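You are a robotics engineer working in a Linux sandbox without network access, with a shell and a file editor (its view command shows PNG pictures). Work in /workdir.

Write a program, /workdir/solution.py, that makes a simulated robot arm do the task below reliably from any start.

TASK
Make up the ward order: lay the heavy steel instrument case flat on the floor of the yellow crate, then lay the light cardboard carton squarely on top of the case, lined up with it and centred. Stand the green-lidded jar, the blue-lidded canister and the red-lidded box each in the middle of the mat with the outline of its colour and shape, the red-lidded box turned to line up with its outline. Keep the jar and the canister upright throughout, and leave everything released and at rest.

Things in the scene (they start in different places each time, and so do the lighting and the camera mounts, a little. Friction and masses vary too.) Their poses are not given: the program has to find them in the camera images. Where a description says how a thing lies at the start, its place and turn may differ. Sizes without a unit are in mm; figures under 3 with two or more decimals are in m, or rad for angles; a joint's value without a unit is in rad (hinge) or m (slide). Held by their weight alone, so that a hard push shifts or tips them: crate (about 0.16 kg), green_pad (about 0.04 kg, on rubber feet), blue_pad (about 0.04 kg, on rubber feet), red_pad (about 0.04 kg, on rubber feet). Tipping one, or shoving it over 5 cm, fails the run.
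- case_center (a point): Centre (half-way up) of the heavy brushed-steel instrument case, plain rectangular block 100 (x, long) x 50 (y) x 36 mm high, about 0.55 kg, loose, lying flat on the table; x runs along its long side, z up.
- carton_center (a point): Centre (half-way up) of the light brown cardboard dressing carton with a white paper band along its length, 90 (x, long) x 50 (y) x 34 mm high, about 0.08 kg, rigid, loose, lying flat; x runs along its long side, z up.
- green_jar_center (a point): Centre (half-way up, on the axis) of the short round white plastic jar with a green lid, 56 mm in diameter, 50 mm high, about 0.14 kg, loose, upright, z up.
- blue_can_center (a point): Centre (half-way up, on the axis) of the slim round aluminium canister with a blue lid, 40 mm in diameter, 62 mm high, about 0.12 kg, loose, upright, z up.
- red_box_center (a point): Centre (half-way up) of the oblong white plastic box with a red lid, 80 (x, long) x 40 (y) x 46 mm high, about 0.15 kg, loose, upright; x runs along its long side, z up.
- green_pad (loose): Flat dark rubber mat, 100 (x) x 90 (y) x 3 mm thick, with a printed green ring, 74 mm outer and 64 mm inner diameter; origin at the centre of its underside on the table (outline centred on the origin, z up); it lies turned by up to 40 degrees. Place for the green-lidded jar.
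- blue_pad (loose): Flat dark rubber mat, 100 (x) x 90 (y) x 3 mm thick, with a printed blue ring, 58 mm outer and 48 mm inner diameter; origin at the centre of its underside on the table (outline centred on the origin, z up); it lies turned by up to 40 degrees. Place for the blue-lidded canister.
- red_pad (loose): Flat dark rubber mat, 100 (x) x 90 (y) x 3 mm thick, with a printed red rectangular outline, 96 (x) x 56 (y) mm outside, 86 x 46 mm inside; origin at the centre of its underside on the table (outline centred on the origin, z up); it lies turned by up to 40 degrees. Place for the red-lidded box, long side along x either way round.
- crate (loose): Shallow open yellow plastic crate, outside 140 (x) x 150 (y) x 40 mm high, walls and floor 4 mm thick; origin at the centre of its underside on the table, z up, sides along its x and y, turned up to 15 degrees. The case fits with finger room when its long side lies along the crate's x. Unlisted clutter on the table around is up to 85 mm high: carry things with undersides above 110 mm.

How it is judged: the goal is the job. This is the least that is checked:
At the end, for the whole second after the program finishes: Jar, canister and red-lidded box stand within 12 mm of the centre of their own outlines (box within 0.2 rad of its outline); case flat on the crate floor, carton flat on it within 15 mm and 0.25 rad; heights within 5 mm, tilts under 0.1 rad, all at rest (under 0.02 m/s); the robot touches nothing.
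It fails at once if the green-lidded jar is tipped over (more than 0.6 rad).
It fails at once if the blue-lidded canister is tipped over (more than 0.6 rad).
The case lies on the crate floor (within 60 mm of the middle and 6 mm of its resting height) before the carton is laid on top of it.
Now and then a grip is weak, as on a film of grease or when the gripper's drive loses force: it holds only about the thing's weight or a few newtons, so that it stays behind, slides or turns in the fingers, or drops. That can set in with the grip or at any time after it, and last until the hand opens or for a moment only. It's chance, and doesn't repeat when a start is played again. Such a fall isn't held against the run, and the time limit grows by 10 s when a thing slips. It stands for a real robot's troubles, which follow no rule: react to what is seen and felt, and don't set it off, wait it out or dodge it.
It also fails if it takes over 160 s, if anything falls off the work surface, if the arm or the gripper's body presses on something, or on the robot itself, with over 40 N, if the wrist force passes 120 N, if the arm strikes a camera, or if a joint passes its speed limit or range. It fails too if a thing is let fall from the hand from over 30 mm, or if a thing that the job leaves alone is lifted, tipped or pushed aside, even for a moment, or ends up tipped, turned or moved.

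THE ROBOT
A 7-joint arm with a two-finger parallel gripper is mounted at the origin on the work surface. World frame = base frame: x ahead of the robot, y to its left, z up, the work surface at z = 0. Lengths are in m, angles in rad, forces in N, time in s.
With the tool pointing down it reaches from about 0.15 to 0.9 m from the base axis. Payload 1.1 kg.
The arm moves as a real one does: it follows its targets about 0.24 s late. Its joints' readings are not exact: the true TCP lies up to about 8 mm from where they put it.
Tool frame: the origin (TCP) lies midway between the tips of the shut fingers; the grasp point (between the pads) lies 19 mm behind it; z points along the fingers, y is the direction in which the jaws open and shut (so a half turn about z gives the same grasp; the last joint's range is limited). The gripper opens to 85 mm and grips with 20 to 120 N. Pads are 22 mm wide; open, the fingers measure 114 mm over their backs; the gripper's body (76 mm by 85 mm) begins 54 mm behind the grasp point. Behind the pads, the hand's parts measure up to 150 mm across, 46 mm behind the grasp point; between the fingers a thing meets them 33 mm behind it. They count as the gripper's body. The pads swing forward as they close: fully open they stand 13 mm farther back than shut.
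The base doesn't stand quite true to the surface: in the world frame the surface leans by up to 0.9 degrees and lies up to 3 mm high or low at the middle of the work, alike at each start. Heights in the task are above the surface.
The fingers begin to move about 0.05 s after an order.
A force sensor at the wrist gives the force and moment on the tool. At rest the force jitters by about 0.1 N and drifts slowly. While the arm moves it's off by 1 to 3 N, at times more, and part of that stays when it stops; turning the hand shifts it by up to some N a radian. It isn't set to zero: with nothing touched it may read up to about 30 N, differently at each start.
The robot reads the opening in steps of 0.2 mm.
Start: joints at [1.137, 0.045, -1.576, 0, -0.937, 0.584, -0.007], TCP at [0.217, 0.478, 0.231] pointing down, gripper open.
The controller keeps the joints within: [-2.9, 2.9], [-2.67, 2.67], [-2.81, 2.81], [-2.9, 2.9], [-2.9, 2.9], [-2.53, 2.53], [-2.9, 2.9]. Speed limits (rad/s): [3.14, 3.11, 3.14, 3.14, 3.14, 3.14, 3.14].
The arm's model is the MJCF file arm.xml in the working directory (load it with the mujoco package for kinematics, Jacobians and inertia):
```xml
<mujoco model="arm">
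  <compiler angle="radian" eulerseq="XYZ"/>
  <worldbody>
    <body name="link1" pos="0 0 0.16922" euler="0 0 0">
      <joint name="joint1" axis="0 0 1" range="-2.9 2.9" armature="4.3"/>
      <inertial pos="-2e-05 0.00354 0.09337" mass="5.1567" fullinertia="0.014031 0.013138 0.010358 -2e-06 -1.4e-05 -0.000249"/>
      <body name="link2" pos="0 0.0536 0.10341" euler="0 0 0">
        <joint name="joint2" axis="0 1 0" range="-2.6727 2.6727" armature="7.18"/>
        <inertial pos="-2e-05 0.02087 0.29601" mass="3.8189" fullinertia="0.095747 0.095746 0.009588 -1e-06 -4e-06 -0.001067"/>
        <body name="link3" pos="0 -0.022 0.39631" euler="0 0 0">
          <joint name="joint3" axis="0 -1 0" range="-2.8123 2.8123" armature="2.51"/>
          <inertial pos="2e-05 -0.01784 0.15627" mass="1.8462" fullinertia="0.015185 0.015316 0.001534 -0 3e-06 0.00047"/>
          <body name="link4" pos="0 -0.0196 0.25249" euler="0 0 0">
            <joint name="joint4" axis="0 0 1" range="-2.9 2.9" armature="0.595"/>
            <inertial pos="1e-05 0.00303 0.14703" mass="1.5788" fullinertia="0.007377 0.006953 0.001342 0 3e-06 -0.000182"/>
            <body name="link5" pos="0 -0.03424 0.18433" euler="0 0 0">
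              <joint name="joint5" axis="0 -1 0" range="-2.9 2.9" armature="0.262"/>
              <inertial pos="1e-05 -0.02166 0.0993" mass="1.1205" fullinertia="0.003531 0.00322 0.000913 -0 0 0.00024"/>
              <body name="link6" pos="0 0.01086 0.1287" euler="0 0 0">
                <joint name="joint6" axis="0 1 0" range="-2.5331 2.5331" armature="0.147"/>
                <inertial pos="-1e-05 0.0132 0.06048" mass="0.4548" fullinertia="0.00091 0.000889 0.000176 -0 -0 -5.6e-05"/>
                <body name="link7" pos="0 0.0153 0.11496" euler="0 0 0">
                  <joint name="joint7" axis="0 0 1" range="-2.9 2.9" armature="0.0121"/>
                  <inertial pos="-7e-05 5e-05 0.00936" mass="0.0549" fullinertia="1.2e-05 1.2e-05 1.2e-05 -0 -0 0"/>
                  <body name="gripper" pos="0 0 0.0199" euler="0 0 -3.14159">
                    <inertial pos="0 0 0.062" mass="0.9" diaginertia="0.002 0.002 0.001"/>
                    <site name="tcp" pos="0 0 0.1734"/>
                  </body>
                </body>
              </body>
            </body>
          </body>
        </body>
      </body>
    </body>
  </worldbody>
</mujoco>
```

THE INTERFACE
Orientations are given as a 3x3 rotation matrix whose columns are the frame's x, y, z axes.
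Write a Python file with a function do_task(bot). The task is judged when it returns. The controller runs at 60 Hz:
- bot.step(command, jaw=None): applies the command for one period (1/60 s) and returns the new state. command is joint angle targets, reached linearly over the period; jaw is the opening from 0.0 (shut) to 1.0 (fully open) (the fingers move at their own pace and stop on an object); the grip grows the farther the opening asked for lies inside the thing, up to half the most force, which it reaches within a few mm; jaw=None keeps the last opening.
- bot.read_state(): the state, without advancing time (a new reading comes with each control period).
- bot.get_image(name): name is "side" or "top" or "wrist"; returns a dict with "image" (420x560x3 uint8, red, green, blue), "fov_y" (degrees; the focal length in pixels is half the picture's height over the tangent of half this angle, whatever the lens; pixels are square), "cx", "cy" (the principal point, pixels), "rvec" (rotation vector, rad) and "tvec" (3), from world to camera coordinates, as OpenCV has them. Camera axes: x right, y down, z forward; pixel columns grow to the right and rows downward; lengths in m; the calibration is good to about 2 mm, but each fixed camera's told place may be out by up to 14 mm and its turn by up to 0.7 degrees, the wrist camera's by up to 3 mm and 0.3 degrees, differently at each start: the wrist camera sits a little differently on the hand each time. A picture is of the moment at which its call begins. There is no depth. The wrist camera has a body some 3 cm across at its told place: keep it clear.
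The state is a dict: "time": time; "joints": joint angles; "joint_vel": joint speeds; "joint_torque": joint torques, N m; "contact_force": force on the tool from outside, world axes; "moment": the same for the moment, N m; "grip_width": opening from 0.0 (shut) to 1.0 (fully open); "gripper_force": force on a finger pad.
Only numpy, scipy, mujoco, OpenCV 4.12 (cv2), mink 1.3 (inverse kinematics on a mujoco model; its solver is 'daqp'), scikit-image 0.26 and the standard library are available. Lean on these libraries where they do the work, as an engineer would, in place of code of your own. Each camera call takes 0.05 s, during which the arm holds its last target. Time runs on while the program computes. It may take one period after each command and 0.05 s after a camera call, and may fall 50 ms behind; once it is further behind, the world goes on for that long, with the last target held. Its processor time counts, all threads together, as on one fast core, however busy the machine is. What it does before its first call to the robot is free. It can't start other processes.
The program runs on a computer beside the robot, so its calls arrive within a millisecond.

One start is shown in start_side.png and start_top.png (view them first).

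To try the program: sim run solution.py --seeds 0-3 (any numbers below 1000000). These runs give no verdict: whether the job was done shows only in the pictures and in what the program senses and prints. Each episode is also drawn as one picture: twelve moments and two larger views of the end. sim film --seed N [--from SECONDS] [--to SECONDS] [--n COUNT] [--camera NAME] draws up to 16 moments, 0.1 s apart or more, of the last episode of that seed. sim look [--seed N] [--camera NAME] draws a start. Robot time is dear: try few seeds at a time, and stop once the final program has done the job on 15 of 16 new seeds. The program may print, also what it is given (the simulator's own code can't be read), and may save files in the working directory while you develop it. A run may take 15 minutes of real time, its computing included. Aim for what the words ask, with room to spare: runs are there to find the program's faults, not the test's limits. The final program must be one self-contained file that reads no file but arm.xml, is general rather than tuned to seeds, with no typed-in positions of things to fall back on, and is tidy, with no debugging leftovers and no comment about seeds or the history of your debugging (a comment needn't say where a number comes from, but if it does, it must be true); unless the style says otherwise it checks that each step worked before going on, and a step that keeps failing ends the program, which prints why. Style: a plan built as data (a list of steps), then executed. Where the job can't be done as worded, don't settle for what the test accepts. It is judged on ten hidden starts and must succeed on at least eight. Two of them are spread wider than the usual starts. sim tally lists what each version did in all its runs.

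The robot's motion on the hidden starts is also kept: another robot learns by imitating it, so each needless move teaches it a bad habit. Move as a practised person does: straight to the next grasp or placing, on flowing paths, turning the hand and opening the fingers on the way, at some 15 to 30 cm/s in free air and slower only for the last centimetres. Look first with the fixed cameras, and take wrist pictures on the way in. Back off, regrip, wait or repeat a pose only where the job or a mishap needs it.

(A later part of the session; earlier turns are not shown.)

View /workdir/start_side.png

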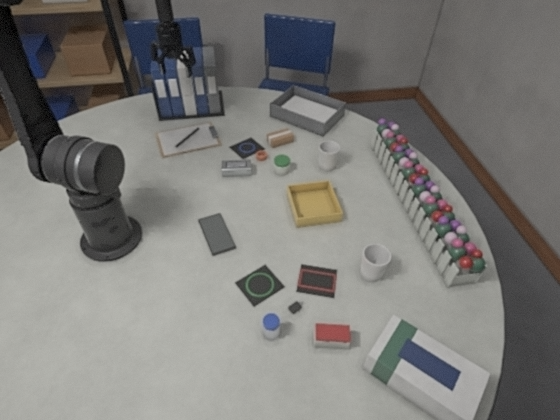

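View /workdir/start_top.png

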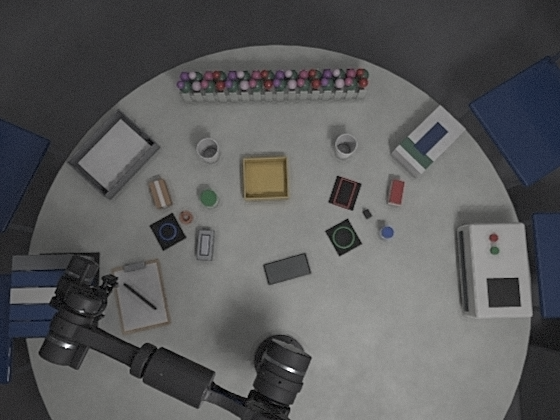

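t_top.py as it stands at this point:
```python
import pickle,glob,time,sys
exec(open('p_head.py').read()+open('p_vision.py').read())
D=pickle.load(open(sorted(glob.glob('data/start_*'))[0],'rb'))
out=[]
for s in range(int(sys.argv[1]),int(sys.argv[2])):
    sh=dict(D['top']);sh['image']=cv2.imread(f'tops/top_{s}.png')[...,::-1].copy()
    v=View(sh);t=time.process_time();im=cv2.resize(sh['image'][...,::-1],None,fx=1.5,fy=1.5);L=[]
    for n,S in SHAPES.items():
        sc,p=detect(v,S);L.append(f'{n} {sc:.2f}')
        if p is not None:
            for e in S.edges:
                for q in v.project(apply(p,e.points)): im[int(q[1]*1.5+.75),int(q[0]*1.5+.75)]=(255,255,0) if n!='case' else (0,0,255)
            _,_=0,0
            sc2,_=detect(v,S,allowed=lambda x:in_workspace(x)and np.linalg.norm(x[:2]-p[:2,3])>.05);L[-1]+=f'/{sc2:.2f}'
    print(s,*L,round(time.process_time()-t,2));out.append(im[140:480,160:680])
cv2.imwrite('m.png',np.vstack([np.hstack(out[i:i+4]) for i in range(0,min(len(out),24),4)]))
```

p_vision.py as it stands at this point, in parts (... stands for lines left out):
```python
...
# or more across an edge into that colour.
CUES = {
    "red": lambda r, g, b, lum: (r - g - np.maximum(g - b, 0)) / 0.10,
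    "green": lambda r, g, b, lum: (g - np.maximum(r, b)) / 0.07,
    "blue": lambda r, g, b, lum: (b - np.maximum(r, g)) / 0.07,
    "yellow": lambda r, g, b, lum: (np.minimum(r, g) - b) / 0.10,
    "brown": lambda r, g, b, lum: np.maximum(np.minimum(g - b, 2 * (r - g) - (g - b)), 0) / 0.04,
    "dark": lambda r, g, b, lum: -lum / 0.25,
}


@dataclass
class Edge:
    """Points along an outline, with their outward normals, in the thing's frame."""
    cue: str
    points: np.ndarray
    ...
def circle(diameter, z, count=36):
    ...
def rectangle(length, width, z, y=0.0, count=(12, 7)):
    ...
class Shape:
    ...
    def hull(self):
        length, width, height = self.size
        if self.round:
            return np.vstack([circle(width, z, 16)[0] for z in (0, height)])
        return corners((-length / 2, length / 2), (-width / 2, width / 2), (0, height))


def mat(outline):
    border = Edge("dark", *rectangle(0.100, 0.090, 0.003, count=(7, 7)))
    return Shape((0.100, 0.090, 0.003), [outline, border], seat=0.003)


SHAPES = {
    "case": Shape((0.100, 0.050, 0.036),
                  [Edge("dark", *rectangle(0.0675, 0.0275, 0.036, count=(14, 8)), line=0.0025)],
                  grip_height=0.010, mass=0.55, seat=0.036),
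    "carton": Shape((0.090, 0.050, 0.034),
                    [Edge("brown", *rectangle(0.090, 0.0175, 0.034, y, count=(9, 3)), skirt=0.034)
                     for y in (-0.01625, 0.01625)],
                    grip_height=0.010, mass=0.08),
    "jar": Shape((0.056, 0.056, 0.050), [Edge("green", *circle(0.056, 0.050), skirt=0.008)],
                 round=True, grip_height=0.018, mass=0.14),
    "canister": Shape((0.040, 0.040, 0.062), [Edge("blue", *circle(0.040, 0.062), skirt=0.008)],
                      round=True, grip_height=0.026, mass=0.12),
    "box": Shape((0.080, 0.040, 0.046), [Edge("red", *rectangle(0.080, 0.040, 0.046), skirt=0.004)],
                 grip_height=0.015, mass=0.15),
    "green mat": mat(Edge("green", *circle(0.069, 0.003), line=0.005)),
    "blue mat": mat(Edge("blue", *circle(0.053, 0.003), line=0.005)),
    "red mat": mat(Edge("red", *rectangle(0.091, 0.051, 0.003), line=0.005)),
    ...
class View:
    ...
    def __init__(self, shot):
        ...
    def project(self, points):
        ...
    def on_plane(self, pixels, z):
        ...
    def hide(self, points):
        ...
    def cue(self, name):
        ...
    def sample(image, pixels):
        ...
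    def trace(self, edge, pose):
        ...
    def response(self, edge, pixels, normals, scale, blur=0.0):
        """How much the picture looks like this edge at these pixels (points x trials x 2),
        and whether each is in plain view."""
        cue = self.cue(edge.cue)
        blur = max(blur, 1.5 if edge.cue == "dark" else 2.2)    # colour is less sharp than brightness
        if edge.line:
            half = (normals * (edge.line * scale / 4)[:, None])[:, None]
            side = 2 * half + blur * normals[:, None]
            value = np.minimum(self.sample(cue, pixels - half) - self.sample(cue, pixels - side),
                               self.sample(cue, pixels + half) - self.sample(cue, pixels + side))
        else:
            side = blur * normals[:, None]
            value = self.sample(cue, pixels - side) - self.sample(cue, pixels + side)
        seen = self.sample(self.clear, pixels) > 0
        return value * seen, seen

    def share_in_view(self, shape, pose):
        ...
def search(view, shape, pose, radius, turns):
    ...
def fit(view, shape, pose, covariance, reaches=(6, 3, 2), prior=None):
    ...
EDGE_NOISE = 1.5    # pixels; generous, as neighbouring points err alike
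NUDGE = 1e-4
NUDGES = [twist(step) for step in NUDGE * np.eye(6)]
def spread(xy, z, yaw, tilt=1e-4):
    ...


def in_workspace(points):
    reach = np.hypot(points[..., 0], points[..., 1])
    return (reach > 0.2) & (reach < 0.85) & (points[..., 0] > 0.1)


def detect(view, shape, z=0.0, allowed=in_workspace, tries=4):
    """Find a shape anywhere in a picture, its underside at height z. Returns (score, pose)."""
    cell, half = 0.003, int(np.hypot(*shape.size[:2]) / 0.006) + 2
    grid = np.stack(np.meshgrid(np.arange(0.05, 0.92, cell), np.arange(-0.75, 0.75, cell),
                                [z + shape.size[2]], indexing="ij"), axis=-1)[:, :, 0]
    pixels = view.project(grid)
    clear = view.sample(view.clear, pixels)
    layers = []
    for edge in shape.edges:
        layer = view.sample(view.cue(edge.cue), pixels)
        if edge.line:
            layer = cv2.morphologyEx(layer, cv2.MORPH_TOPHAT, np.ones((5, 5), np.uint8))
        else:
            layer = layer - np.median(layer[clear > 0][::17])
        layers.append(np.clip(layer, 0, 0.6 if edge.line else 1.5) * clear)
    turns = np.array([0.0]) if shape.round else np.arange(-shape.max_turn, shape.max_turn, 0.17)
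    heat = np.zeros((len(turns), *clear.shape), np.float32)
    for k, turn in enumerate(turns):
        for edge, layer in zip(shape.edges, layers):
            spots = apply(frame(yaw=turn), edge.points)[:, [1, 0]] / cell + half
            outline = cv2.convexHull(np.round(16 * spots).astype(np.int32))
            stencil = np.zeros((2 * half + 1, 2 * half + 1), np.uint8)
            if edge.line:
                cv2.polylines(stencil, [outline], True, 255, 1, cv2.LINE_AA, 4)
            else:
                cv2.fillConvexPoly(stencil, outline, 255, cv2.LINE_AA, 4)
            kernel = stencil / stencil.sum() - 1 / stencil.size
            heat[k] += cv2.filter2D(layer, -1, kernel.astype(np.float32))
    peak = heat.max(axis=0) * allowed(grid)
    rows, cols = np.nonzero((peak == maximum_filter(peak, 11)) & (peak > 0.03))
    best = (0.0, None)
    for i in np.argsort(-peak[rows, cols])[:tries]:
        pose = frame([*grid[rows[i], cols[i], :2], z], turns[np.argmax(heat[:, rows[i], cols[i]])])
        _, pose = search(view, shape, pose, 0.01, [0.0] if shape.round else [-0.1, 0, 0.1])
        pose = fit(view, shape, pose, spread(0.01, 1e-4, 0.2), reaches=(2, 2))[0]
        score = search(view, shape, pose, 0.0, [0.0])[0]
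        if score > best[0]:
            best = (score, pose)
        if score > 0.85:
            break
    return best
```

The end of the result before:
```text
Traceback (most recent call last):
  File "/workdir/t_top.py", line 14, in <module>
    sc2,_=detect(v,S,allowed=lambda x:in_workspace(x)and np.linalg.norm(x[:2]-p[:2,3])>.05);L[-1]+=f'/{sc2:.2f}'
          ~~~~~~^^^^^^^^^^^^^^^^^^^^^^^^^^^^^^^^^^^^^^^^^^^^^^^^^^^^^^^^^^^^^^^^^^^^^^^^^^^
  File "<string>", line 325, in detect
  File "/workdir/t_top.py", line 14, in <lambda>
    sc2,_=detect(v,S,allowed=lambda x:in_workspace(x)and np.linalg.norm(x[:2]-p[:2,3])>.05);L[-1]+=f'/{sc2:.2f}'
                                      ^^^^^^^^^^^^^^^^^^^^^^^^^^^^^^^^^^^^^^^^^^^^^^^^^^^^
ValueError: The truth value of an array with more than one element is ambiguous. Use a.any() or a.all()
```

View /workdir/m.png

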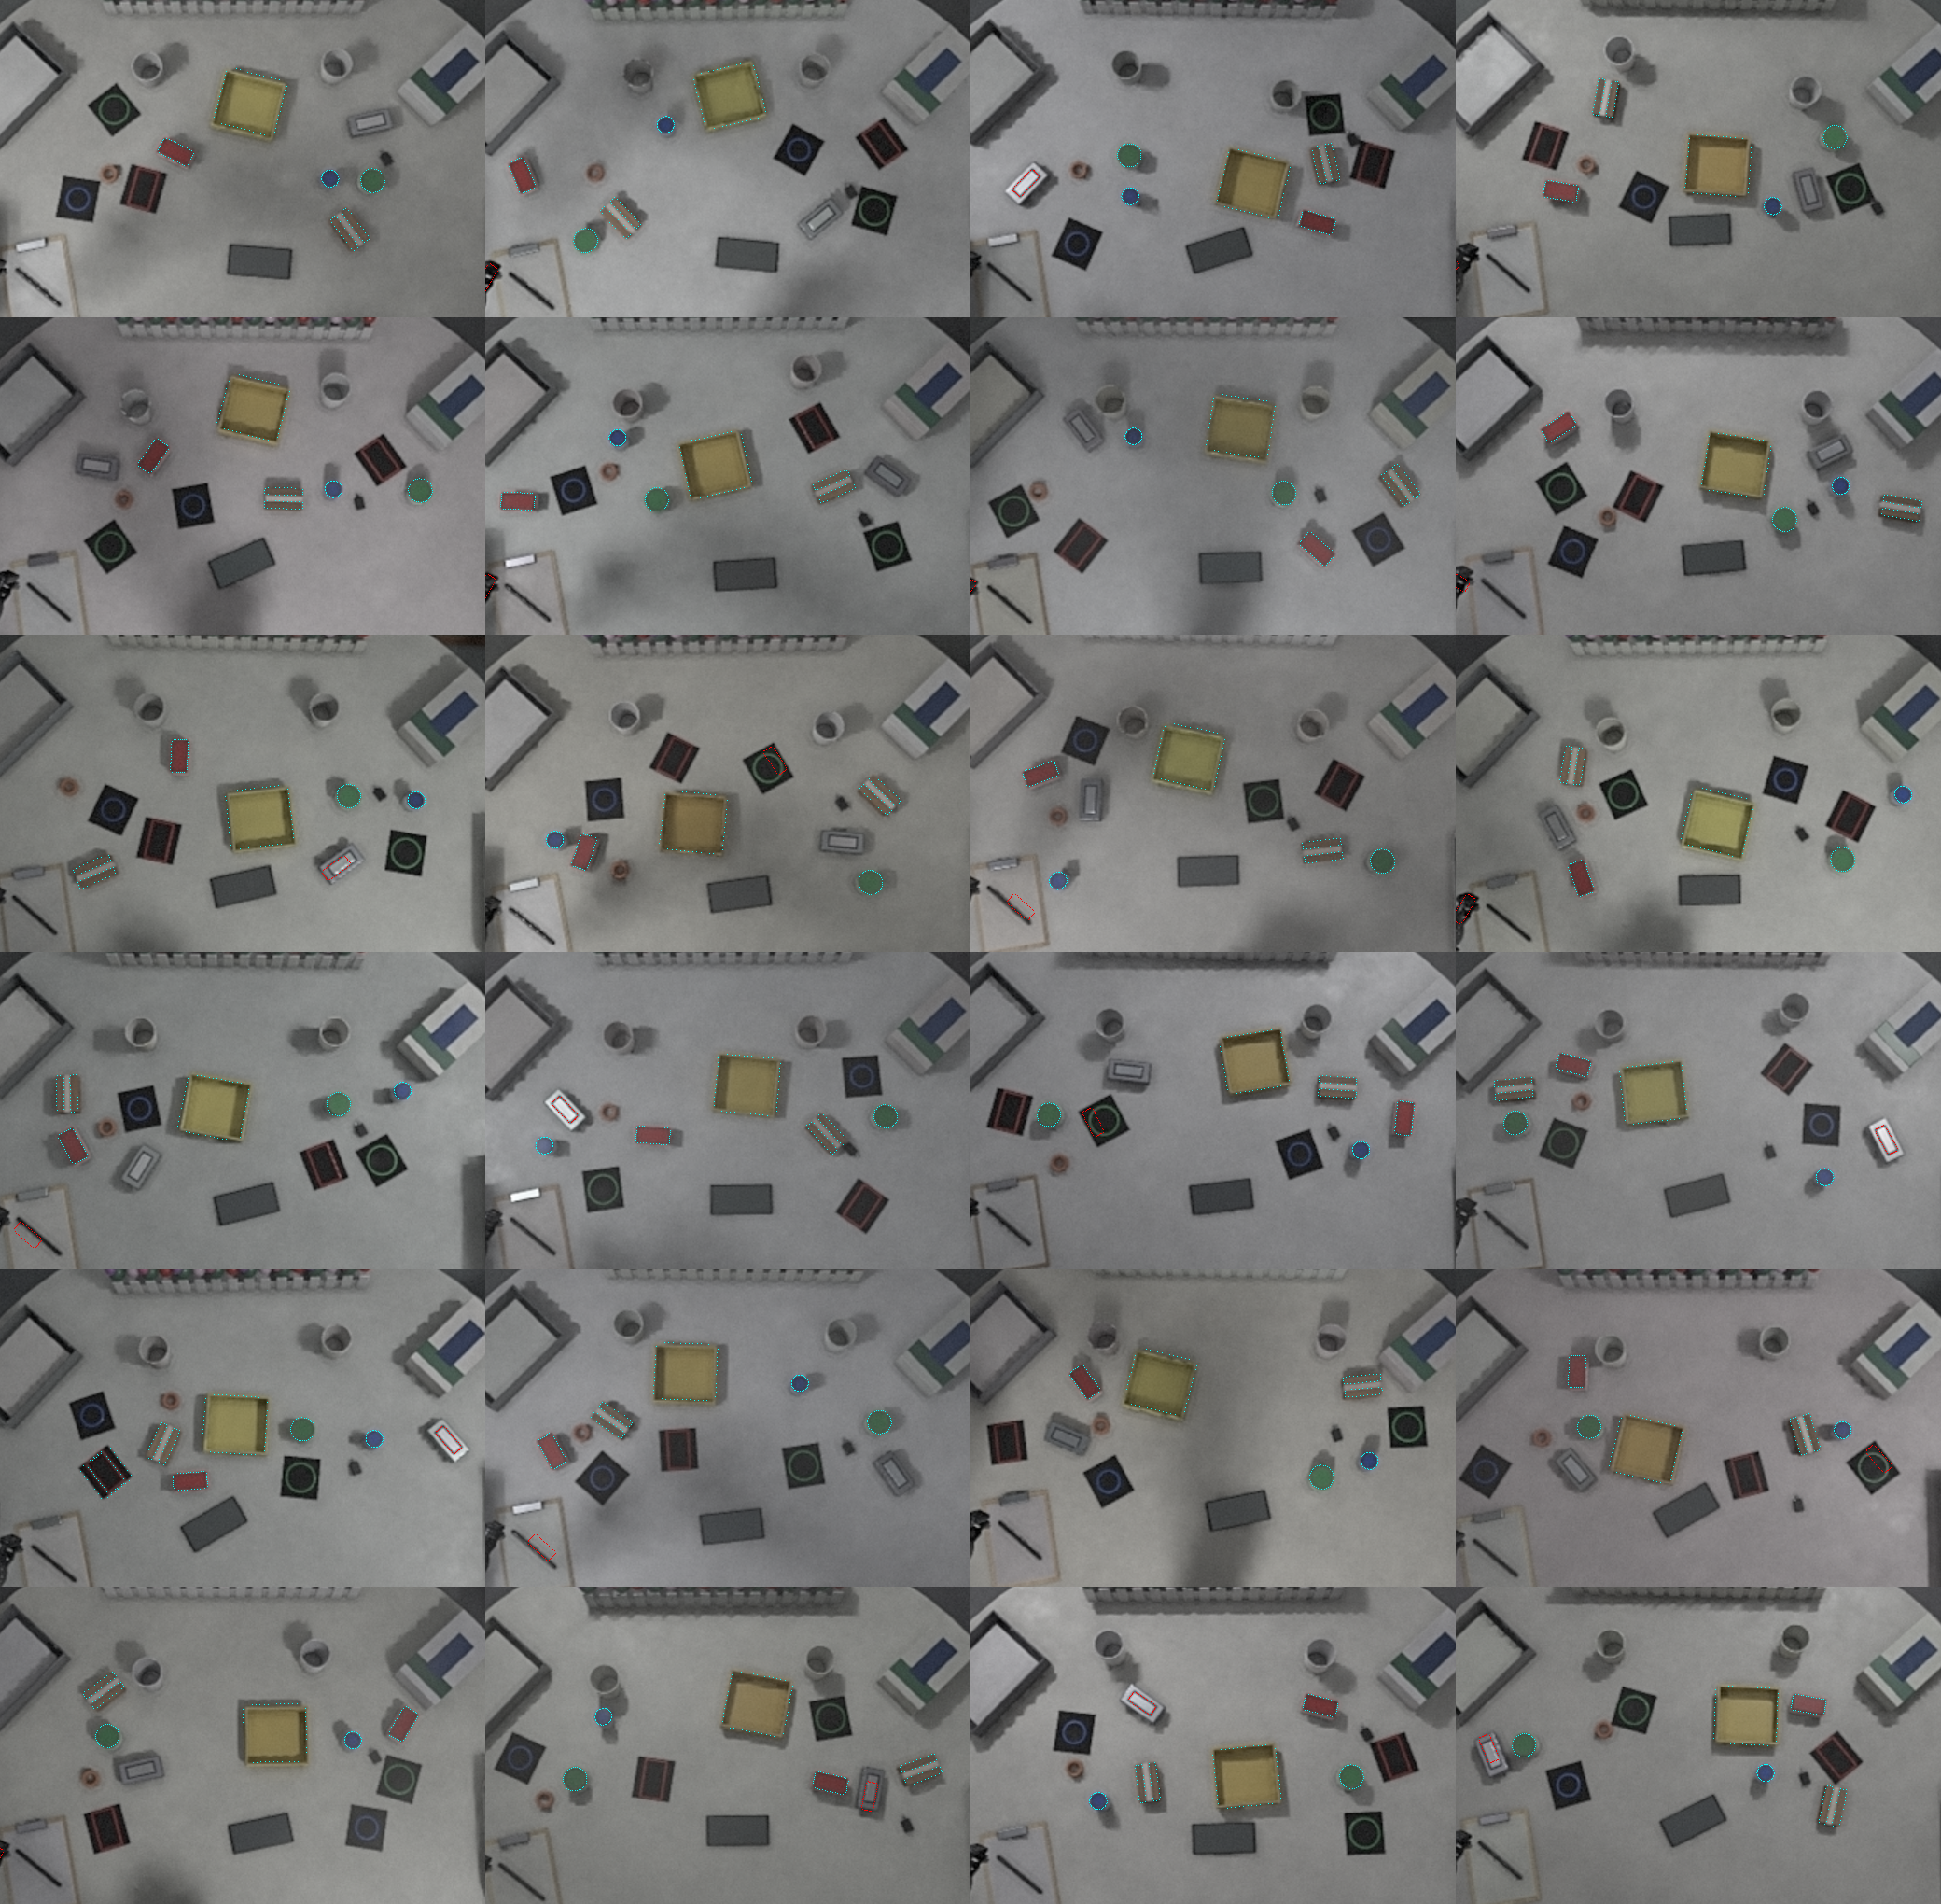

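```bash
cd /workdir; sed -i 's/in_workspace(x)and np.linalg.norm(x\[:2\]-p\[:2,3\])>.05/in_workspace(x)\&(np.linalg.norm(x[...,:2]-p[:2,3],axis=-1)>.06)/' t_top.py; OPENBLAS_NUM_THREADS=1 python t_top.py 0 48
```

```text
0 case 0.73/0.49 carton 0.91/0.43 jar 0.96/0.47 canister 1.00/0.73 box 1.00/0.67 green mat 0.62/0.48 blue mat 0.72/0.50 red mat 0.68/0.49 crate 0.91/0.36 3.42
1 case 0.78/0.44 carton 0.91/0.41 jar 0.97/0.51 canister 1.00/0.73 box 1.00/0.67 green mat 0.49/0.41 blue mat 0.61/0.48 red mat 0.52/0.48 crate 0.92/0.38 3.3
2 case 0.98/0.56 carton 0.91/0.36 jar 0.96/0.47 canister 1.00/0.73 box 1.00/0.63 green mat 0.56/0.35 blue mat 0.62/0.37 red mat 0.61/0.46 crate 0.93/0.39 3.23
3 case 0.90/0.56 carton 0.89/0.37 jar 0.97/0.42 canister 1.00/0.69 box 0.99/0.65 green mat 0.51/0.47 blue mat 0.65/0.49 red mat 0.56/0.49 crate 0.88/0.37 3.26
4 case 0.81/0.55 carton 0.89/0.39 jar 0.97/0.47 canister 0.99/0.71 box 0.99/0.64 green mat 0.59/0.48 blue mat 0.63/0.48 red mat 0.60/0.49 crate 0.90/0.39 3.3
5 case 0.84/0.55 carton 0.86/0.33 jar 0.96/0.50 canister 1.00/0.73 box 0.99/0.66 green mat 0.51/0.48 blue mat 0.63/0.48 red mat 0.61/0.48 crate 0.92/0.41 3.24
6 case 0.83/0.51 carton 0.80/0.34 jar 0.91/0.44 canister 0.98/0.69 box 0.98/0.57 green mat 0.66/0.49 blue mat 0.73/0.49 red mat 0.72/0.49 crate 0.85/0.36 3.27
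7 case 0.40/0.40 carton 0.90/0.36 jar 0.96/0.41 canister 1.00/0.69 box 1.00/0.65 green mat 0.58/0.36 blue mat 0.76/0.38 red mat 0.63/0.45 crate 0.92/0.37 3.29
8 case 0.94/0.42 carton 0.94/0.40 jar 0.97/0.48 canister 1.00/0.72 box 1.00/0.66 green mat 0.47/0.47 blue mat 0.73/0.49 red mat 0.64/0.48 crate 0.91/0.39 3.26
9 case 0.91/0.55 carton 0.92/0.39 jar 0.96/0.47 canister 0.99/0.71 box 0.99/0.63 green mat 0.56/0.49 blue mat 0.73/0.50 red mat 0.66/0.49 crate 0.88/0.35 3.31
10 case 0.59/0.51 carton 0.83/0.34 jar 0.92/0.54 canister 0.99/0.72 box 0.99/0.63 green mat 0.62/0.49 blue mat 0.74/0.47 red mat 0.62/0.49 crate 0.89/0.35 3.3
11 case 0.82/0.52 carton 0.93/0.36 jar 0.97/0.51 canister 1.00/0.77 box 1.00/0.64 green mat 0.49/0.47 blue mat 0.57/0.49 red mat 0.64/0.48 crate 0.92/0.38 3.28
12 case 0.94/0.39 carton 0.91/0.35 jar 0.95/0.28 canister 0.99/0.75 box 0.99/0.66 green mat 0.54/0.48 blue mat 0.65/0.49 red mat 0.58/0.50 crate 0.92/0.42 3.26
13 case 0.97/0.56 carton 0.84/0.37 jar 0.93/0.42 canister 0.91/0.68 box 0.98/0.53 green mat 0.62/0.35 blue mat 0.71/0.39 red mat 0.67/0.46 crate 0.87/0.39 3.33
14 case 0.93/0.33 carton 0.86/0.34 jar 0.96/0.41 canister 1.00/0.72 box 0.99/0.66 green mat 0.60/0.37 blue mat 0.71/0.37 red mat 0.56/0.44 crate 0.91/0.35 3.33
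15 case 0.96/0.37 carton 0.84/0.34 jar 0.90/0.37 canister 0.99/0.67 box 0.97/0.48 green mat 0.62/0.49 blue mat 0.68/0.49 red mat 0.60/0.49 crate 0.87/0.36 3.39
16 case 0.96/0.36 carton 0.90/0.32 jar 0.94/0.45 canister 1.00/0.74 box 1.00/0.64 green mat 0.60/0.37 blue mat 0.62/0.37 red mat 0.62/0.46 crate 0.92/0.38 3.29
17 case 0.75/0.45 carton 0.85/0.40 jar 0.95/0.40 canister 0.99/0.63 box 0.98/0.52 green mat 0.66/0.49 blue mat 0.72/0.48 red mat 0.72/0.50 crate 0.88/0.34 3.28
18 case 0.88/0.52 carton 0.89/0.40 jar 0.97/0.50 canister 1.00/0.71 box 1.00/0.63 green mat 0.49/0.44 blue mat 0.67/0.48 red mat 0.67/0.48 crate 0.89/0.35 3.32
19 case 0.74/0.35 carton 0.92/0.36 jar 0.94/0.44 canister 0.99/0.76 box 0.96/0.53 green mat 0.59/0.36 blue mat 0.74/0.38 red mat 0.67/0.47 crate 0.85/0.38 3.31
20 case 0.94/0.47 carton 0.92/0.40 jar 0.96/0.37 canister 0.99/0.61 box 0.97/0.65 green mat 0.60/0.49 blue mat 0.70/0.50 red mat 0.64/0.49 crate 0.89/0.34 3.3
21 case 0.88/0.36 carton 0.91/0.39 jar 0.86/0.51 canister 0.95/0.77 box 0.99/0.45 green mat 0.62/0.35 blue mat 0.75/0.39 red mat 0.68/0.48 crate 0.82/0.34 3.31
22 case 0.96/0.54 carton 0.86/0.37 jar 0.97/0.46 canister 1.00/0.68 box 1.00/0.66 green mat 0.58/0.48 blue mat 0.70/0.47 red mat 0.66/0.48 crate 0.92/0.39 3.32
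23 case 0.86/0.41 carton 0.92/0.37 jar 0.94/0.42 canister 1.00/0.76 box 0.96/0.61 green mat 0.62/0.48 blue mat 0.59/0.48 red mat 0.64/0.48 crate 0.91/0.41 3.29
24 case 0.86/0.50 carton 0.87/0.36 jar 0.97/0.46 canister 0.99/0.70 box 0.99/0.55 green mat 0.61/0.39 blue mat 0.71/0.41 red mat 0.48/0.47 crate 0.92/0.39 3.45
25 case 0.90/0.42 carton 0.86/0.38 jar 0.88/0.38 canister 0.98/0.69 box 0.97/0.51 green mat 0.64/0.49 blue mat 0.70/0.49 red mat 0.65/0.49 crate 0.83/0.34 3.42
26 case 0.78/0.54 carton 0.88/0.38 jar 0.91/0.40 canister 0.99/0.69 box 0.99/0.58 green mat 0.62/0.48 blue mat 0.72/0.48 red mat 0.64/0.49 crate 0.91/0.35 3.41
27 case 0.87/0.40 carton 0.89/0.39 jar 0.93/0.41 canister 1.00/0.72 box 1.00/0.64 green mat 0.61/0.48 blue mat 0.72/0.49 red mat 0.65/0.48 crate 0.92/0.36 3.38
28 case 0.92/0.46 carton 0.80/0.34 jar 0.88/0.39 canister 1.00/0.64 box 1.00/0.68 green mat 0.53/0.47 blue mat 0.66/0.49 red mat 0.62/0.49 crate 0.87/0.34 3.33
29 case 0.85/0.58 carton 0.84/0.38 jar 0.93/0.49 canister 1.00/0.72 box 1.00/0.69 green mat 0.56/0.37 blue mat 0.76/0.38 red mat 0.59/0.44 crate 0.93/0.39 3.29
30 case 0.89/0.37 carton 0.91/0.35 jar 0.91/0.39 canister 0.99/0.70 box 0.99/0.64 green mat 0.64/0.37 blue mat 0.74/0.38 red mat 0.53/0.47 crate 0.91/0.40 3.3
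31 case 0.91/0.51 carton 0.90/0.37 jar 0.95/0.39 canister 1.00/0.73 box 1.00/0.67 green mat 0.58/0.49 blue mat 0.68/0.49 red mat 0.56/0.50 crate 0.90/0.37 3.35
32 case 0.67/0.56 carton 0.93/0.37 jar 0.97/0.48 canister 1.00/0.71 box 1.00/0.57 green mat 0.52/0.41 blue mat 0.53/0.42 red mat 0.46/0.43 crate 0.95/0.38 3.42
33 case 0.53/0.44 carton 0.94/0.40 jar 0.94/0.42 canister 1.00/0.75 box 1.00/0.65 green mat 0.49/0.45 blue mat 0.74/0.48 red mat 0.60/0.49 crate 0.92/0.37 3.41
34 case 0.91/0.44 carton 0.83/0.32 jar 0.87/0.38 canister 0.99/0.62 box 0.98/0.45 green mat 0.61/0.49 blue mat 0.75/0.50 red mat 0.67/0.49 crate 0.82/0.33 3.42
35 case 0.80/0.48 carton 0.84/0.39 jar 0.89/0.39 canister 0.99/0.65 box 0.96/0.43 green mat 0.65/0.49 blue mat 0.74/0.50 red mat 0.69/0.48 crate 0.86/0.44 3.31
36 case 0.92/0.49 carton 0.86/0.35 jar 0.92/0.38 canister 0.99/0.70 box 0.99/0.59 green mat 0.67/0.36 blue mat 0.71/0.38 red mat 0.67/0.47 crate 0.90/0.40 3.23
37 case 0.56/0.55 carton 0.93/0.42 jar 0.94/0.44 canister 1.00/0.70 box 1.00/0.66 green mat 0.62/0.36 blue mat 0.65/0.38 red mat 0.68/0.44 crate 0.91/0.36 3.36
38 case 0.91/0.46 carton 0.88/0.31 jar 0.92/0.39 canister 0.99/0.67 box 0.99/0.46 green mat 0.62/0.48 blue mat 0.71/0.48 red mat 0.66/0.49 crate 0.88/0.38 3.35
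39 case 0.45/0.39 carton 0.91/0.42 jar 0.93/0.41 canister 1.00/0.74 box 0.99/0.64 green mat 0.50/0.46 blue mat 0.53/0.49 red mat 0.55/0.49 crate 0.89/0.35 3.32
40 case 0.95/0.53 carton 0.86/0.33 jar 0.88/0.43 canister 0.99/0.69 box 0.99/0.61 green mat 0.64/0.49 blue mat 0.72/0.49 red mat 0.67/0.49 crate 0.90/0.39 3.3
41 case 0.79/0.47 carton 0.93/0.38 jar 0.82/0.39 canister 0.99/0.66 box 0.99/0.63 green mat 0.61/0.49 blue mat 0.74/0.50 red mat 0.70/0.49 crate 0.78/0.35 3.29
42 case 0.53/0.49 carton 0.86/0.35 jar 0.92/0.42 canister 0.99/0.61 box 0.99/0.57 green mat 0.62/0.49 blue mat 0.77/0.49 red mat 0.67/0.49 crate 0.81/0.33 3.33
43 case 0.94/0.40 carton 0.94/0.40 jar 0.97/0.52 canister 1.00/0.70 box 1.00/0.67 green mat 0.62/0.49 blue mat 0.76/0.49 red mat 0.68/0.48 crate 0.93/0.38 3.36
44 case 0.87/0.56 carton 0.90/0.36 jar 0.95/0.42 canister 1.00/0.71 box 0.98/0.61 green mat 0.59/0.47 blue mat 0.70/0.49 red mat 0.49/0.48 crate 0.91/0.36 3.29
45 case 0.83/0.58 carton 0.93/0.38 jar 0.98/0.48 canister 1.00/0.72 box 0.99/0.66 green mat 0.52/0.48 blue mat 0.75/0.49 red mat 0.66/0.49 crate 0.90/0.36 3.36
46 case 0.68/0.52 carton 0.78/0.36 jar 0.95/0.36 canister 1.00/0.74 box 1.00/0.64 green mat 0.60/0.48 blue mat 0.65/0.48 red mat 0.69/0.49 crate 0.90/0.34 3.34
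47 case 0.95/0.57 carton 0.92/0.37 jar 0.93/0.49 canister 1.00/0.67 box 1.00/0.63 green mat 0.57/0.36 blue mat 0.69/0.39 red mat 0.66/0.46 crate 0.89/0.36 3.32
```

```bash
cd /workdir; python -c "
import cv2,numpy as np
ims=[cv2.resize(cv2.imread(f'tops/top_{i}.png')[130:290,120:440],None,fx=3,fy=3,interpolation=cv2.INTER_CUBIC) for i in (7,33,37,39,42,32)]
cv2.imwrite('m.png',np.vstack([np.hstack(ims[i:i+2]) for i in (0,2,4)]))"
```

View /workdir/m.png

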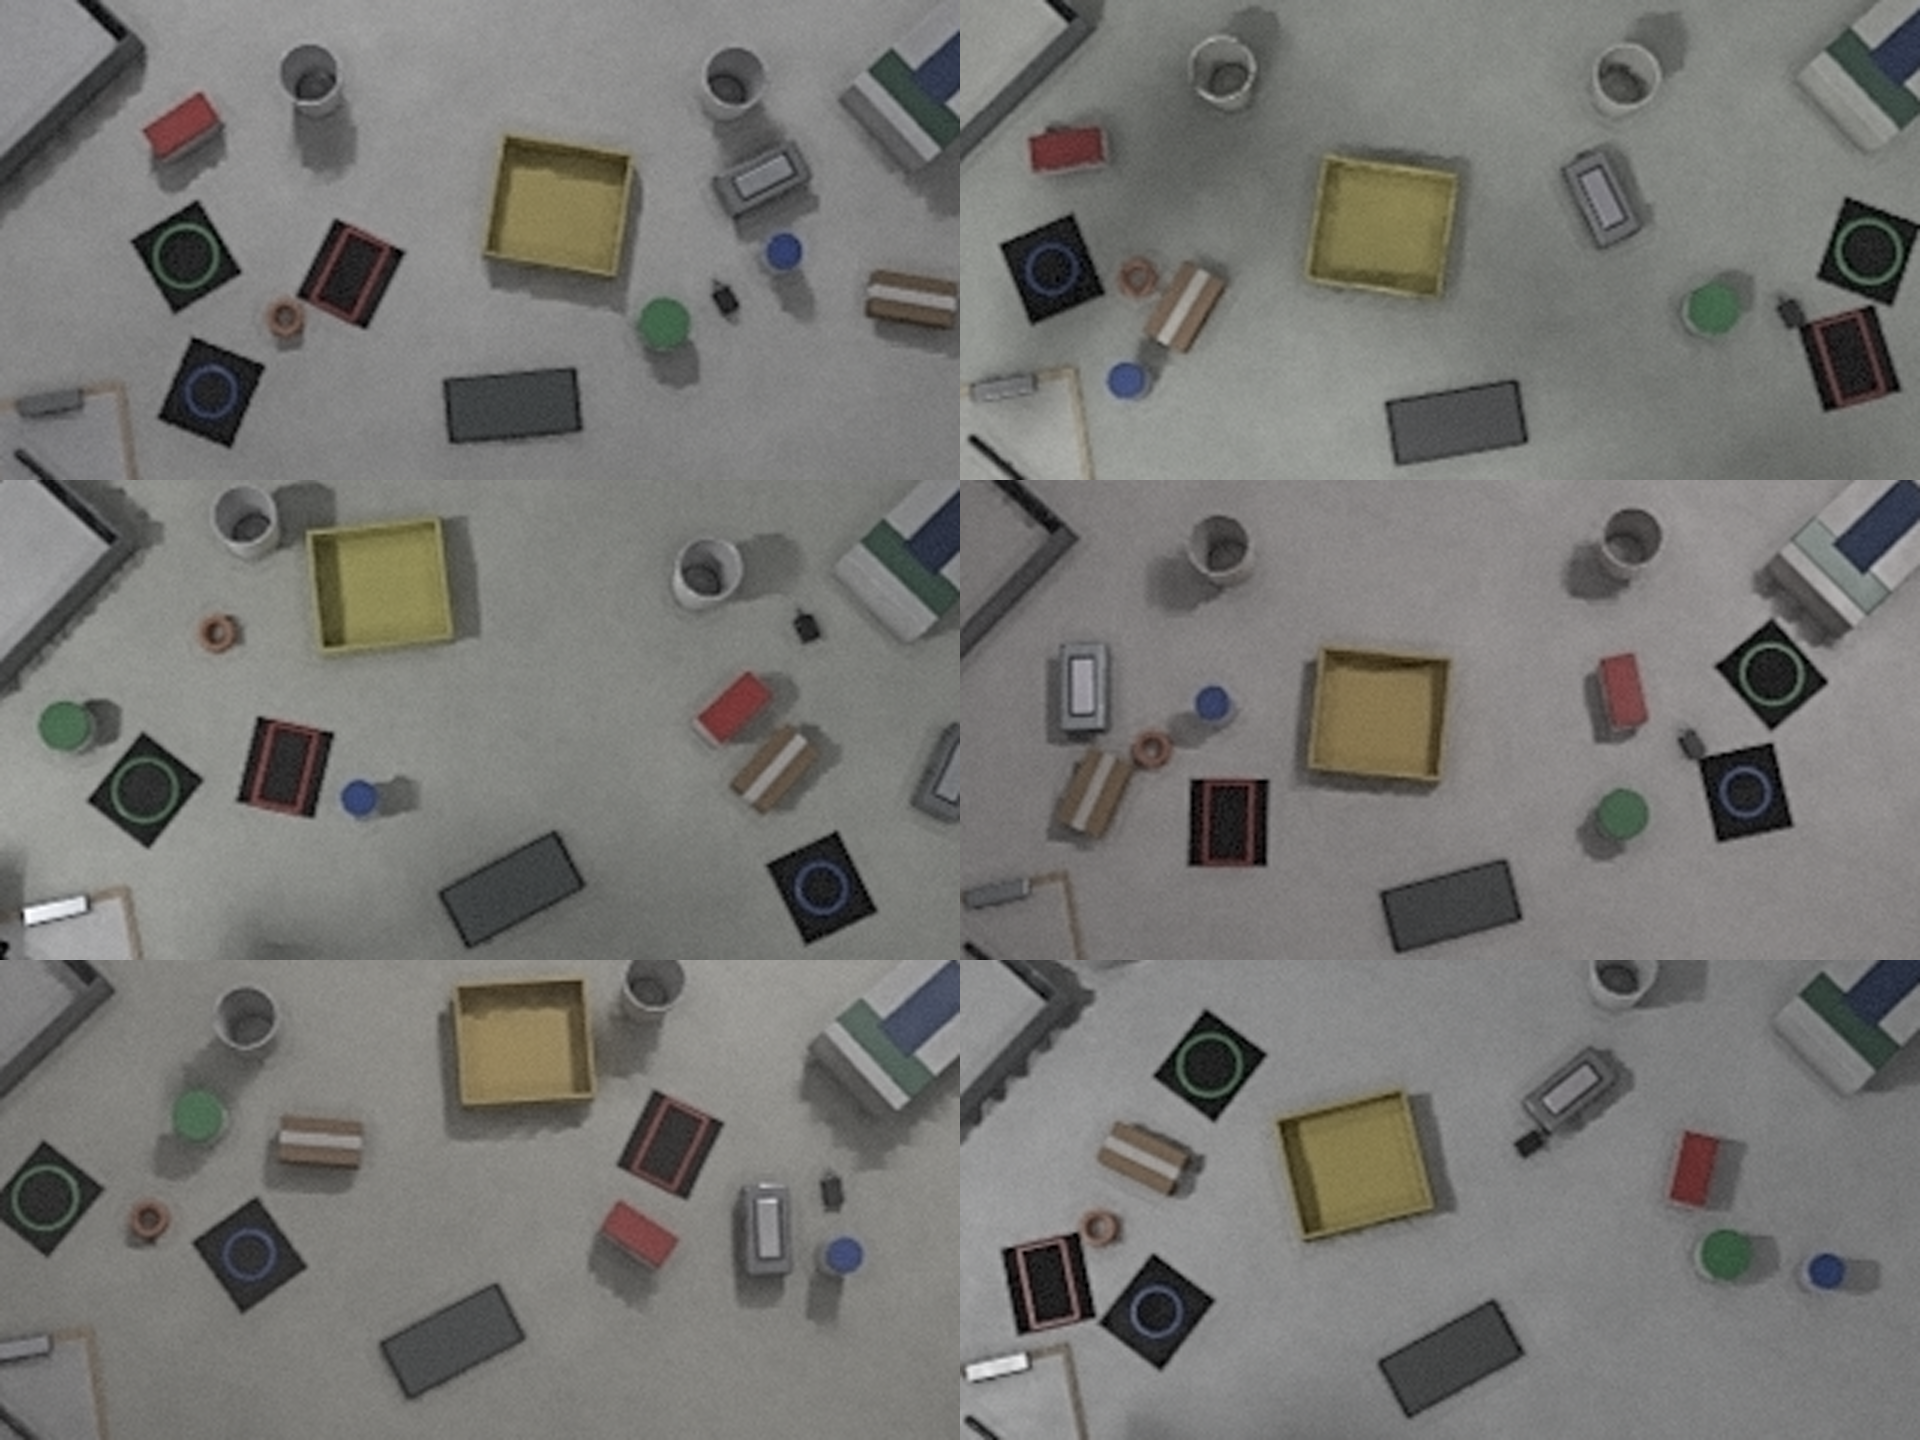

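```bash
cd /workdir; python - <<'E'
s=open('p_vision.py').read()
i=s.index('def detect(')
s=s[:i]+'''def band_pass(image):
    return image - cv2.GaussianBlur(image, (0, 0), 2.5)


def stencil(shape, cue, turn, cell):
    """What the shape's edges of one cue look like from above, on a grid."""
    half = int(max(np.linalg.norm(edge.points[:, :2], axis=1).max()
                   for edge in shape.edges if edge.cue == cue) / cell) + 6
    drawing = np.zeros((2 * half + 1, 2 * half + 1), np.uint8)
    for edge in shape.edges:
        if edge.cue == cue:
            spots = apply(frame(yaw=turn), edge.points)[:, [1, 0]] / cell + half
            outline = cv2.convexHull(np.round(16 * spots).astype(np.int32))
            if edge.line:
                cv2.polylines(drawing, [outline], True, 255, 1, cv2.LINE_AA, 4)
            else:
                cv2.fillConvexPoly(drawing, outline, 255, cv2.LINE_AA, 4)
    kernel = band_pass(drawing.astype(np.float32))
    return kernel / np.abs(kernel).sum()


def detect(view, shape, z=0.0, allowed=in_workspace, tries=5):
    """Find a shape anywhere in a picture, its underside at height z. Returns (score, pose)."""
    cell, cue = 0.003, shape.edges[0].cue
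    grid = np.stack(np.meshgrid(np.arange(0.08, 0.88, cell), np.arange(-0.7, 0.7, cell),
                                [z + shape.size[2]], indexing="ij"), axis=-1)[:, :, 0]
    pixels = view.project(grid)
    layer = np.tanh(2 * band_pass(view.sample(view.cue(cue), pixels))) * view.sample(view.clear, pixels)
    turns = [0.0] if shape.round else np.arange(-shape.max_turn, shape.max_turn, 0.2)
    heat = np.array([cv2.filter2D(layer, -1, stencil(shape, cue, turn, cell)) for turn in turns])
    peak = heat.max(axis=0) * allowed(grid)
    rows, cols = np.nonzero((peak == cv2.dilate(peak, np.ones((9, 9)))) & (peak > 0.03))
    best = (0.0, None)
    for i in np.argsort(-peak[rows, cols])[:tries]:
        pose = frame([*grid[rows[i], cols[i], :2], z], turns[np.argmax(heat[:, rows[i], cols[i]])])
        _, pose = search(view, shape, pose, 0.009, [0.0] if shape.round else [-0.1, 0, 0.1])
        pose = fit(view, shape, pose, spread(0.01, 1e-4, 0.2), reaches=(2, 2))[0]
        best = max(best, search(view, shape, pose, 0.0, [0.0]), key=lambda found: found[0])
        if best[0] > 0.85:
            break
    return best


'''
s=s.replace('''    "dark": lambda r, g, b, lum: -lum / 0.25,
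''','''    "dark": lambda r, g, b, lum: -lum / 0.25,
    "light": lambda r, g, b, lum: lum / 0.4,
''').replace('edge.cue == "dark" else','edge.cue in ("dark", "light") else')
s=s.replace('''def mat(outline):
    border = Edge("dark", *rectangle(0.100, 0.090, 0.003, count=(7, 7)))
    return Shape((0.100, 0.090, 0.003), [outline, border], seat=0.003)
''','''def mat(outline, colour, is_round):
    edges = [Edge(cue, *outline, line=0.005) for cue in ("light", colour)]
    return Shape((0.100, 0.090, 0.003), edges, round=is_round, seat=0.003)
''')
s=s.replace('mat(Edge("green", *circle(0.069, 0.003), line=0.005))','mat(circle(0.069, 0.003), "green", True)').replace('mat(Edge("blue", *circle(0.053, 0.003), line=0.005))','mat(circle(0.053, 0.003), "blue", True)').replace('mat(Edge("red", *rectangle(0.091, 0.051, 0.003), line=0.005))','mat(rectangle(0.091, 0.051, 0.003), "red", False)')
s=s.replace('''[Edge("dark", *rectangle(0.0675, 0.0275, 0.036, count=(14, 8)), line=0.0025)]''','''[Edge("light", *rectangle(0.065, 0.025, 0.036)),
                   Edge("dark", *rectangle(0.0675, 0.0275, 0.036), line=0.0025)]''')
open('p_vision.py','w').write(s)
E
sed -i '/maximum_filter/d' p_head.py
OPENBLAS_NUM_THREADS=1 python t_top.py 0 48
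```

```text
0 case 0.28/0.27 carton 0.91/0.37 jar 0.96/0.53 canister 1.00/0.86 box 1.00/0.67 green mat 0.62/0.14 blue mat 0.70/0.04 red mat 0.43/0.05 crate 0.91/0.34 1.31
1 case 0.51/0.33 carton 0.91/0.35 jar 0.97/0.46 canister 1.00/0.90 box 1.00/0.68 green mat 0.48/0.10 blue mat 0.60/0.05 red mat 0.32/0.06 crate 0.92/0.35 1.31
2 case 0.45/0.43 carton 0.91/0.34 jar 0.96/0.43 canister 1.00/0.86 box 1.00/0.43 green mat 0.54/0.11 blue mat 0.61/0.11 red mat 0.36/0.16 crate 0.93/0.39 1.33
3 case 0.44/0.31 carton 0.89/0.37 jar 0.97/0.57 canister 0.92/1.00 box 0.99/0.65 green mat 0.52/0.16 blue mat 0.63/0.04 red mat 0.37/0.09 crate 0.88/0.33 1.38
4 case 0.32/0.29 carton 0.89/0.31 jar 0.97/0.50 canister 0.90/0.99 box 0.99/0.64 green mat 0.57/0.12 blue mat 0.62/0.05 red mat 0.36/0.08 crate 0.90/0.38 1.34
5 case 0.37/0.34 carton 0.86/0.31 jar 0.96/0.52 canister 1.00/0.91 box 0.99/0.44 green mat 0.52/0.14 blue mat 0.62/0.04 red mat 0.37/0.18 crate 0.92/0.38 1.32
6 case 0.36/0.29 carton 0.80/0.35 jar 0.91/0.41 canister 0.98/0.81 box 0.98/0.40 green mat 0.65/0.08 blue mat 0.60/0.03 red mat 0.45/0.10 crate 0.85/0.31 1.32
7 case 0.38/0.34 carton 0.90/0.38 jar 0.96/0.44 canister 1.00/0.90 box 1.00/0.65 green mat 0.60/0.07 blue mat 0.73/0.11 red mat 0.39/0.05 crate 0.92/0.33 1.29
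8 case 0.52/0.30 carton 0.94/0.35 jar 0.97/0.41 canister 1.00/0.90 box 1.00/0.44 green mat 0.51/0.08 blue mat 0.71/0.07 red mat 0.39/0.15 crate 0.91/0.33 1.33
9 case 0.44/0.34 carton 0.92/0.39 jar 0.96/0.50 canister 0.90/0.99 box 0.99/0.64 green mat 0.55/0.15 blue mat 0.67/0.08 red mat 0.41/0.08 crate 0.88/0.21 1.33
10 case 0.33/0.27 carton 0.83/0.32 jar 0.92/0.52 canister 0.99/0.79 box 0.99/0.63 green mat 0.57/0.12 blue mat 0.67/0.02 red mat 0.38/0.10 crate 0.89/0.22 1.31
11 case 0.34/0.34 carton 0.93/0.41 jar 0.97/0.57 canister 1.00/0.89 box 1.00/0.61 green mat 0.50/0.13 blue mat 0.57/0.08 red mat 0.45/0.06 crate 0.92/0.34 1.31
12 case 0.55/0.24 carton 0.90/0.35 jar 0.95/0.49 canister 0.99/0.89 box 0.99/0.46 green mat 0.55/0.15 blue mat 0.64/0.07 red mat 0.35/0.07 crate 0.92/0.40 1.32
13 case 0.41/0.31 carton 0.84/0.32 jar 0.93/0.38 canister 0.91/0.77 box 0.98/0.39 green mat 0.59/0.08 blue mat 0.64/0.10 red mat 0.41/0.15 crate 0.87/0.35 1.4
14 case 0.35/0.39 carton 0.87/0.37 jar 0.96/0.46 canister 1.00/0.92 box 0.99/0.44 green mat 0.61/0.09 blue mat 0.68/0.07 red mat 0.34/0.17 crate 0.91/0.35 1.4
15 case 0.45/0.35 carton 0.84/0.34 jar 0.90/0.45 canister 0.99/0.68 box 0.97/0.36 green mat 0.57/0.12 blue mat 0.63/0.10 red mat 0.35/0.11 crate 0.87/0.34 1.38
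16 case 0.66/0.53 carton 0.90/0.34 jar 0.94/0.58 canister 1.00/0.87 box 1.00/0.63 green mat 0.58/0.12 blue mat 0.61/0.05 red mat 0.39/0.15 crate 0.92/0.38 1.36
17 case 0.31/0.20 carton 0.85/0.36 jar 0.95/0.46 canister 0.99/0.77 box 0.98/0.50 green mat 0.63/0.05 blue mat 0.64/0.06 red mat 0.44/0.11 crate 0.88/0.34 1.33
18 case 0.56/0.43 carton 0.89/0.39 jar 0.97/0.52 canister 1.00/0.92 box 1.00/0.63 green mat 0.52/0.09 blue mat 0.65/0.05 red mat 0.42/0.05 crate 0.89/0.34 1.36
19 case 0.48/0.39 carton 0.92/0.37 jar 0.94/0.38 canister 0.99/0.80 box 0.96/0.51 green mat 0.58/0.10 blue mat 0.63/0.07 red mat 0.40/0.03 crate 0.85/0.36 1.38
20 case 0.51/0.29 carton 0.92/0.36 jar 0.96/0.52 canister 0.99/0.71 box 0.97/0.66 green mat 0.51/0.10 blue mat 0.57/0.05 red mat 0.40/0.13 crate 0.89/0.32 1.36
21 case 0.21/0.26 carton 0.91/0.36 jar 0.86/0.39 canister 0.95/0.77 box 0.99/0.42 green mat 0.59/0.05 blue mat 0.63/0.05 red mat 0.40/0.05 crate 0.82/0.32 1.37
22 case 0.43/0.29 carton 0.86/0.34 jar 0.97/0.39 canister 1.00/0.92 box 1.00/0.65 green mat 0.59/0.09 blue mat 0.69/0.01 red mat 0.41/0.05 crate 0.92/0.34 1.42
23 case 0.34/0.27 carton 0.92/0.38 jar 0.94/0.48 canister 1.00/0.82 box 0.96/0.60 green mat 0.61/0.08 blue mat 0.58/0.02 red mat 0.38/0.08 crate 0.91/0.41 1.39
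24 case 0.30/0.28 carton 0.87/0.36 jar 0.97/0.50 canister 0.86/0.99 box 0.99/0.55 green mat 0.61/0.13 blue mat 0.66/0.08 red mat 0.22/0.15 crate 0.92/0.35 1.37
25 case 0.46/0.44 carton 0.86/0.35 jar 0.88/0.38 canister 0.98/0.75 box 0.97/0.35 green mat 0.58/0.15 blue mat 0.59/0.08 red mat 0.38/0.15 crate 0.83/0.31 1.39
26 case 0.52/0.39 carton 0.88/0.36 jar 0.91/0.37 canister 0.99/0.78 box 0.99/0.58 green mat 0.57/0.07 blue mat 0.67/0.07 red mat 0.39/0.08 crate 0.91/0.34 1.38
27 case 0.40/0.26 carton 0.89/0.38 jar 0.93/0.54 canister 1.00/0.81 box 1.00/0.64 green mat 0.58/0.13 blue mat 0.68/0.07 red mat 0.40/0.15 crate 0.92/0.34 1.38
28 case 0.50/0.32 carton 0.75/0.37 jar 0.88/0.57 canister 1.00/0.87 box 1.00/0.68 green mat 0.54/0.14 blue mat 0.64/0.06 red mat 0.39/0.07 crate 0.87/0.33 1.36
29 case 0.29/0.28 carton 0.84/0.34 jar 0.93/0.53 canister 1.00/0.84 box 1.00/0.69 green mat 0.55/0.14 blue mat 0.74/0.06 red mat 0.37/0.10 crate 0.93/0.40 1.35
30 case 0.45/0.31 carton 0.91/0.37 jar 0.91/0.46 canister 0.99/0.75 box 0.99/0.64 green mat 0.61/0.10 blue mat 0.68/0.07 red mat 0.33/0.09 crate 0.91/0.36 1.37
31 case 0.37/0.26 carton 0.90/0.37 jar 0.95/0.44 canister 1.00/0.88 box 1.00/0.67 green mat 0.54/0.10 blue mat 0.66/0.06 red mat 0.35/0.05 crate 0.89/0.31 1.31
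32 case 0.48/0.47 carton 0.93/0.38 jar 0.97/0.48 canister 1.00/0.90 box 1.00/0.43 green mat 0.54/0.11 blue mat 0.52/0.12 red mat 0.21/0.07 crate 0.95/0.37 1.37
33 case 0.44/0.37 carton 0.94/0.38 jar 0.94/0.39 canister 1.00/0.91 box 1.00/0.65 green mat 0.47/0.19 blue mat 0.73/0.06 red mat 0.36/0.08 crate 0.92/0.35 1.32
34 case 0.81/0.36 carton 0.83/0.32 jar 0.87/0.35 canister 0.99/0.75 box 0.98/0.37 green mat 0.53/0.08 blue mat 0.63/0.05 red mat 0.38/0.10 crate 0.82/0.21 1.37
35 case 0.43/0.28 carton 0.84/0.36 jar 0.89/0.45 canister 0.99/0.70 box 0.96/0.44 green mat 0.54/0.06 blue mat 0.65/0.10 red mat 0.37/0.08 crate 0.86/0.16 1.33
36 case 0.44/0.33 carton 0.86/0.31 jar 0.92/0.43 canister 0.99/0.79 box 0.99/0.41 green mat 0.65/0.11 blue mat 0.64/0.08 red mat 0.43/0.11 crate 0.90/0.38 1.34
37 case 0.64/0.35 carton 0.93/0.42 jar 0.94/0.47 canister 1.00/0.86 box 1.00/0.66 green mat 0.61/0.12 blue mat 0.64/0.08 red mat 0.44/0.07 crate 0.91/0.35 1.31
38 case 0.34/0.30 carton 0.88/0.39 jar 0.92/0.39 canister 0.99/0.73 box 0.99/0.45 green mat 0.58/0.13 blue mat 0.67/0.03 red mat 0.39/0.09 crate 0.88/0.34 1.29
39 case 0.27/0.25 carton 0.91/0.47 jar 0.93/0.52 canister 1.00/0.76 box 0.99/0.64 green mat 0.47/0.08 blue mat 0.53/0.07 red mat 0.35/0.10 crate 0.89/0.34 1.31
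40 case 0.45/0.30 carton 0.86/0.40 jar 0.88/0.54 canister 0.99/0.79 box 0.99/0.61 green mat 0.59/0.08 blue mat 0.64/0.06 red mat 0.40/0.12 crate 0.90/0.36 1.27
41 case 0.47/0.31 carton 0.93/0.35 jar 0.82/0.50 canister 0.99/0.79 box 0.99/0.63 green mat 0.59/0.08 blue mat 0.71/0.09 red mat 0.45/0.16 crate 0.78/0.34 1.31
42 case 0.40/0.32 carton 0.86/0.35 jar 0.92/0.42 canister 0.99/0.79 box 0.99/0.54 green mat 0.61/0.07 blue mat 0.71/0.05 red mat 0.41/0.06 crate 0.81/0.33 1.31
43 case 0.40/0.36 carton 0.94/0.41 jar 0.97/0.51 canister 1.00/0.85 box 1.00/0.67 green mat 0.62/0.07 blue mat 0.75/0.06 red mat 0.44/0.05 crate 0.93/0.37 1.31
44 case 0.38/0.33 carton 0.90/0.37 jar 0.95/0.41 canister 1.00/0.82 box 0.98/0.44 green mat 0.59/0.12 blue mat 0.68/0.06 red mat 0.31/0.06 crate 0.91/0.35 1.3
45 case 0.39/0.38 carton 0.93/0.34 jar 0.98/0.55 canister 1.00/0.88 box 0.99/0.66 green mat 0.53/0.11 blue mat 0.72/0.08 red mat 0.43/0.05 crate 0.90/0.34 1.3
46 case 0.44/0.30 carton 0.84/0.31 jar 0.95/0.52 canister 1.00/0.84 box 1.00/0.63 green mat 0.60/0.05 blue mat 0.63/0.09 red mat 0.44/0.15 crate 0.90/0.32 1.34
47 case 0.37/0.33 carton 0.92/0.36 jar 0.93/0.54 canister 1.00/0.87 box 1.00/0.63 green mat 0.57/0.09 blue mat 0.67/0.03 red mat 0.41/0.09 crate 0.89/0.34 1.37
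```

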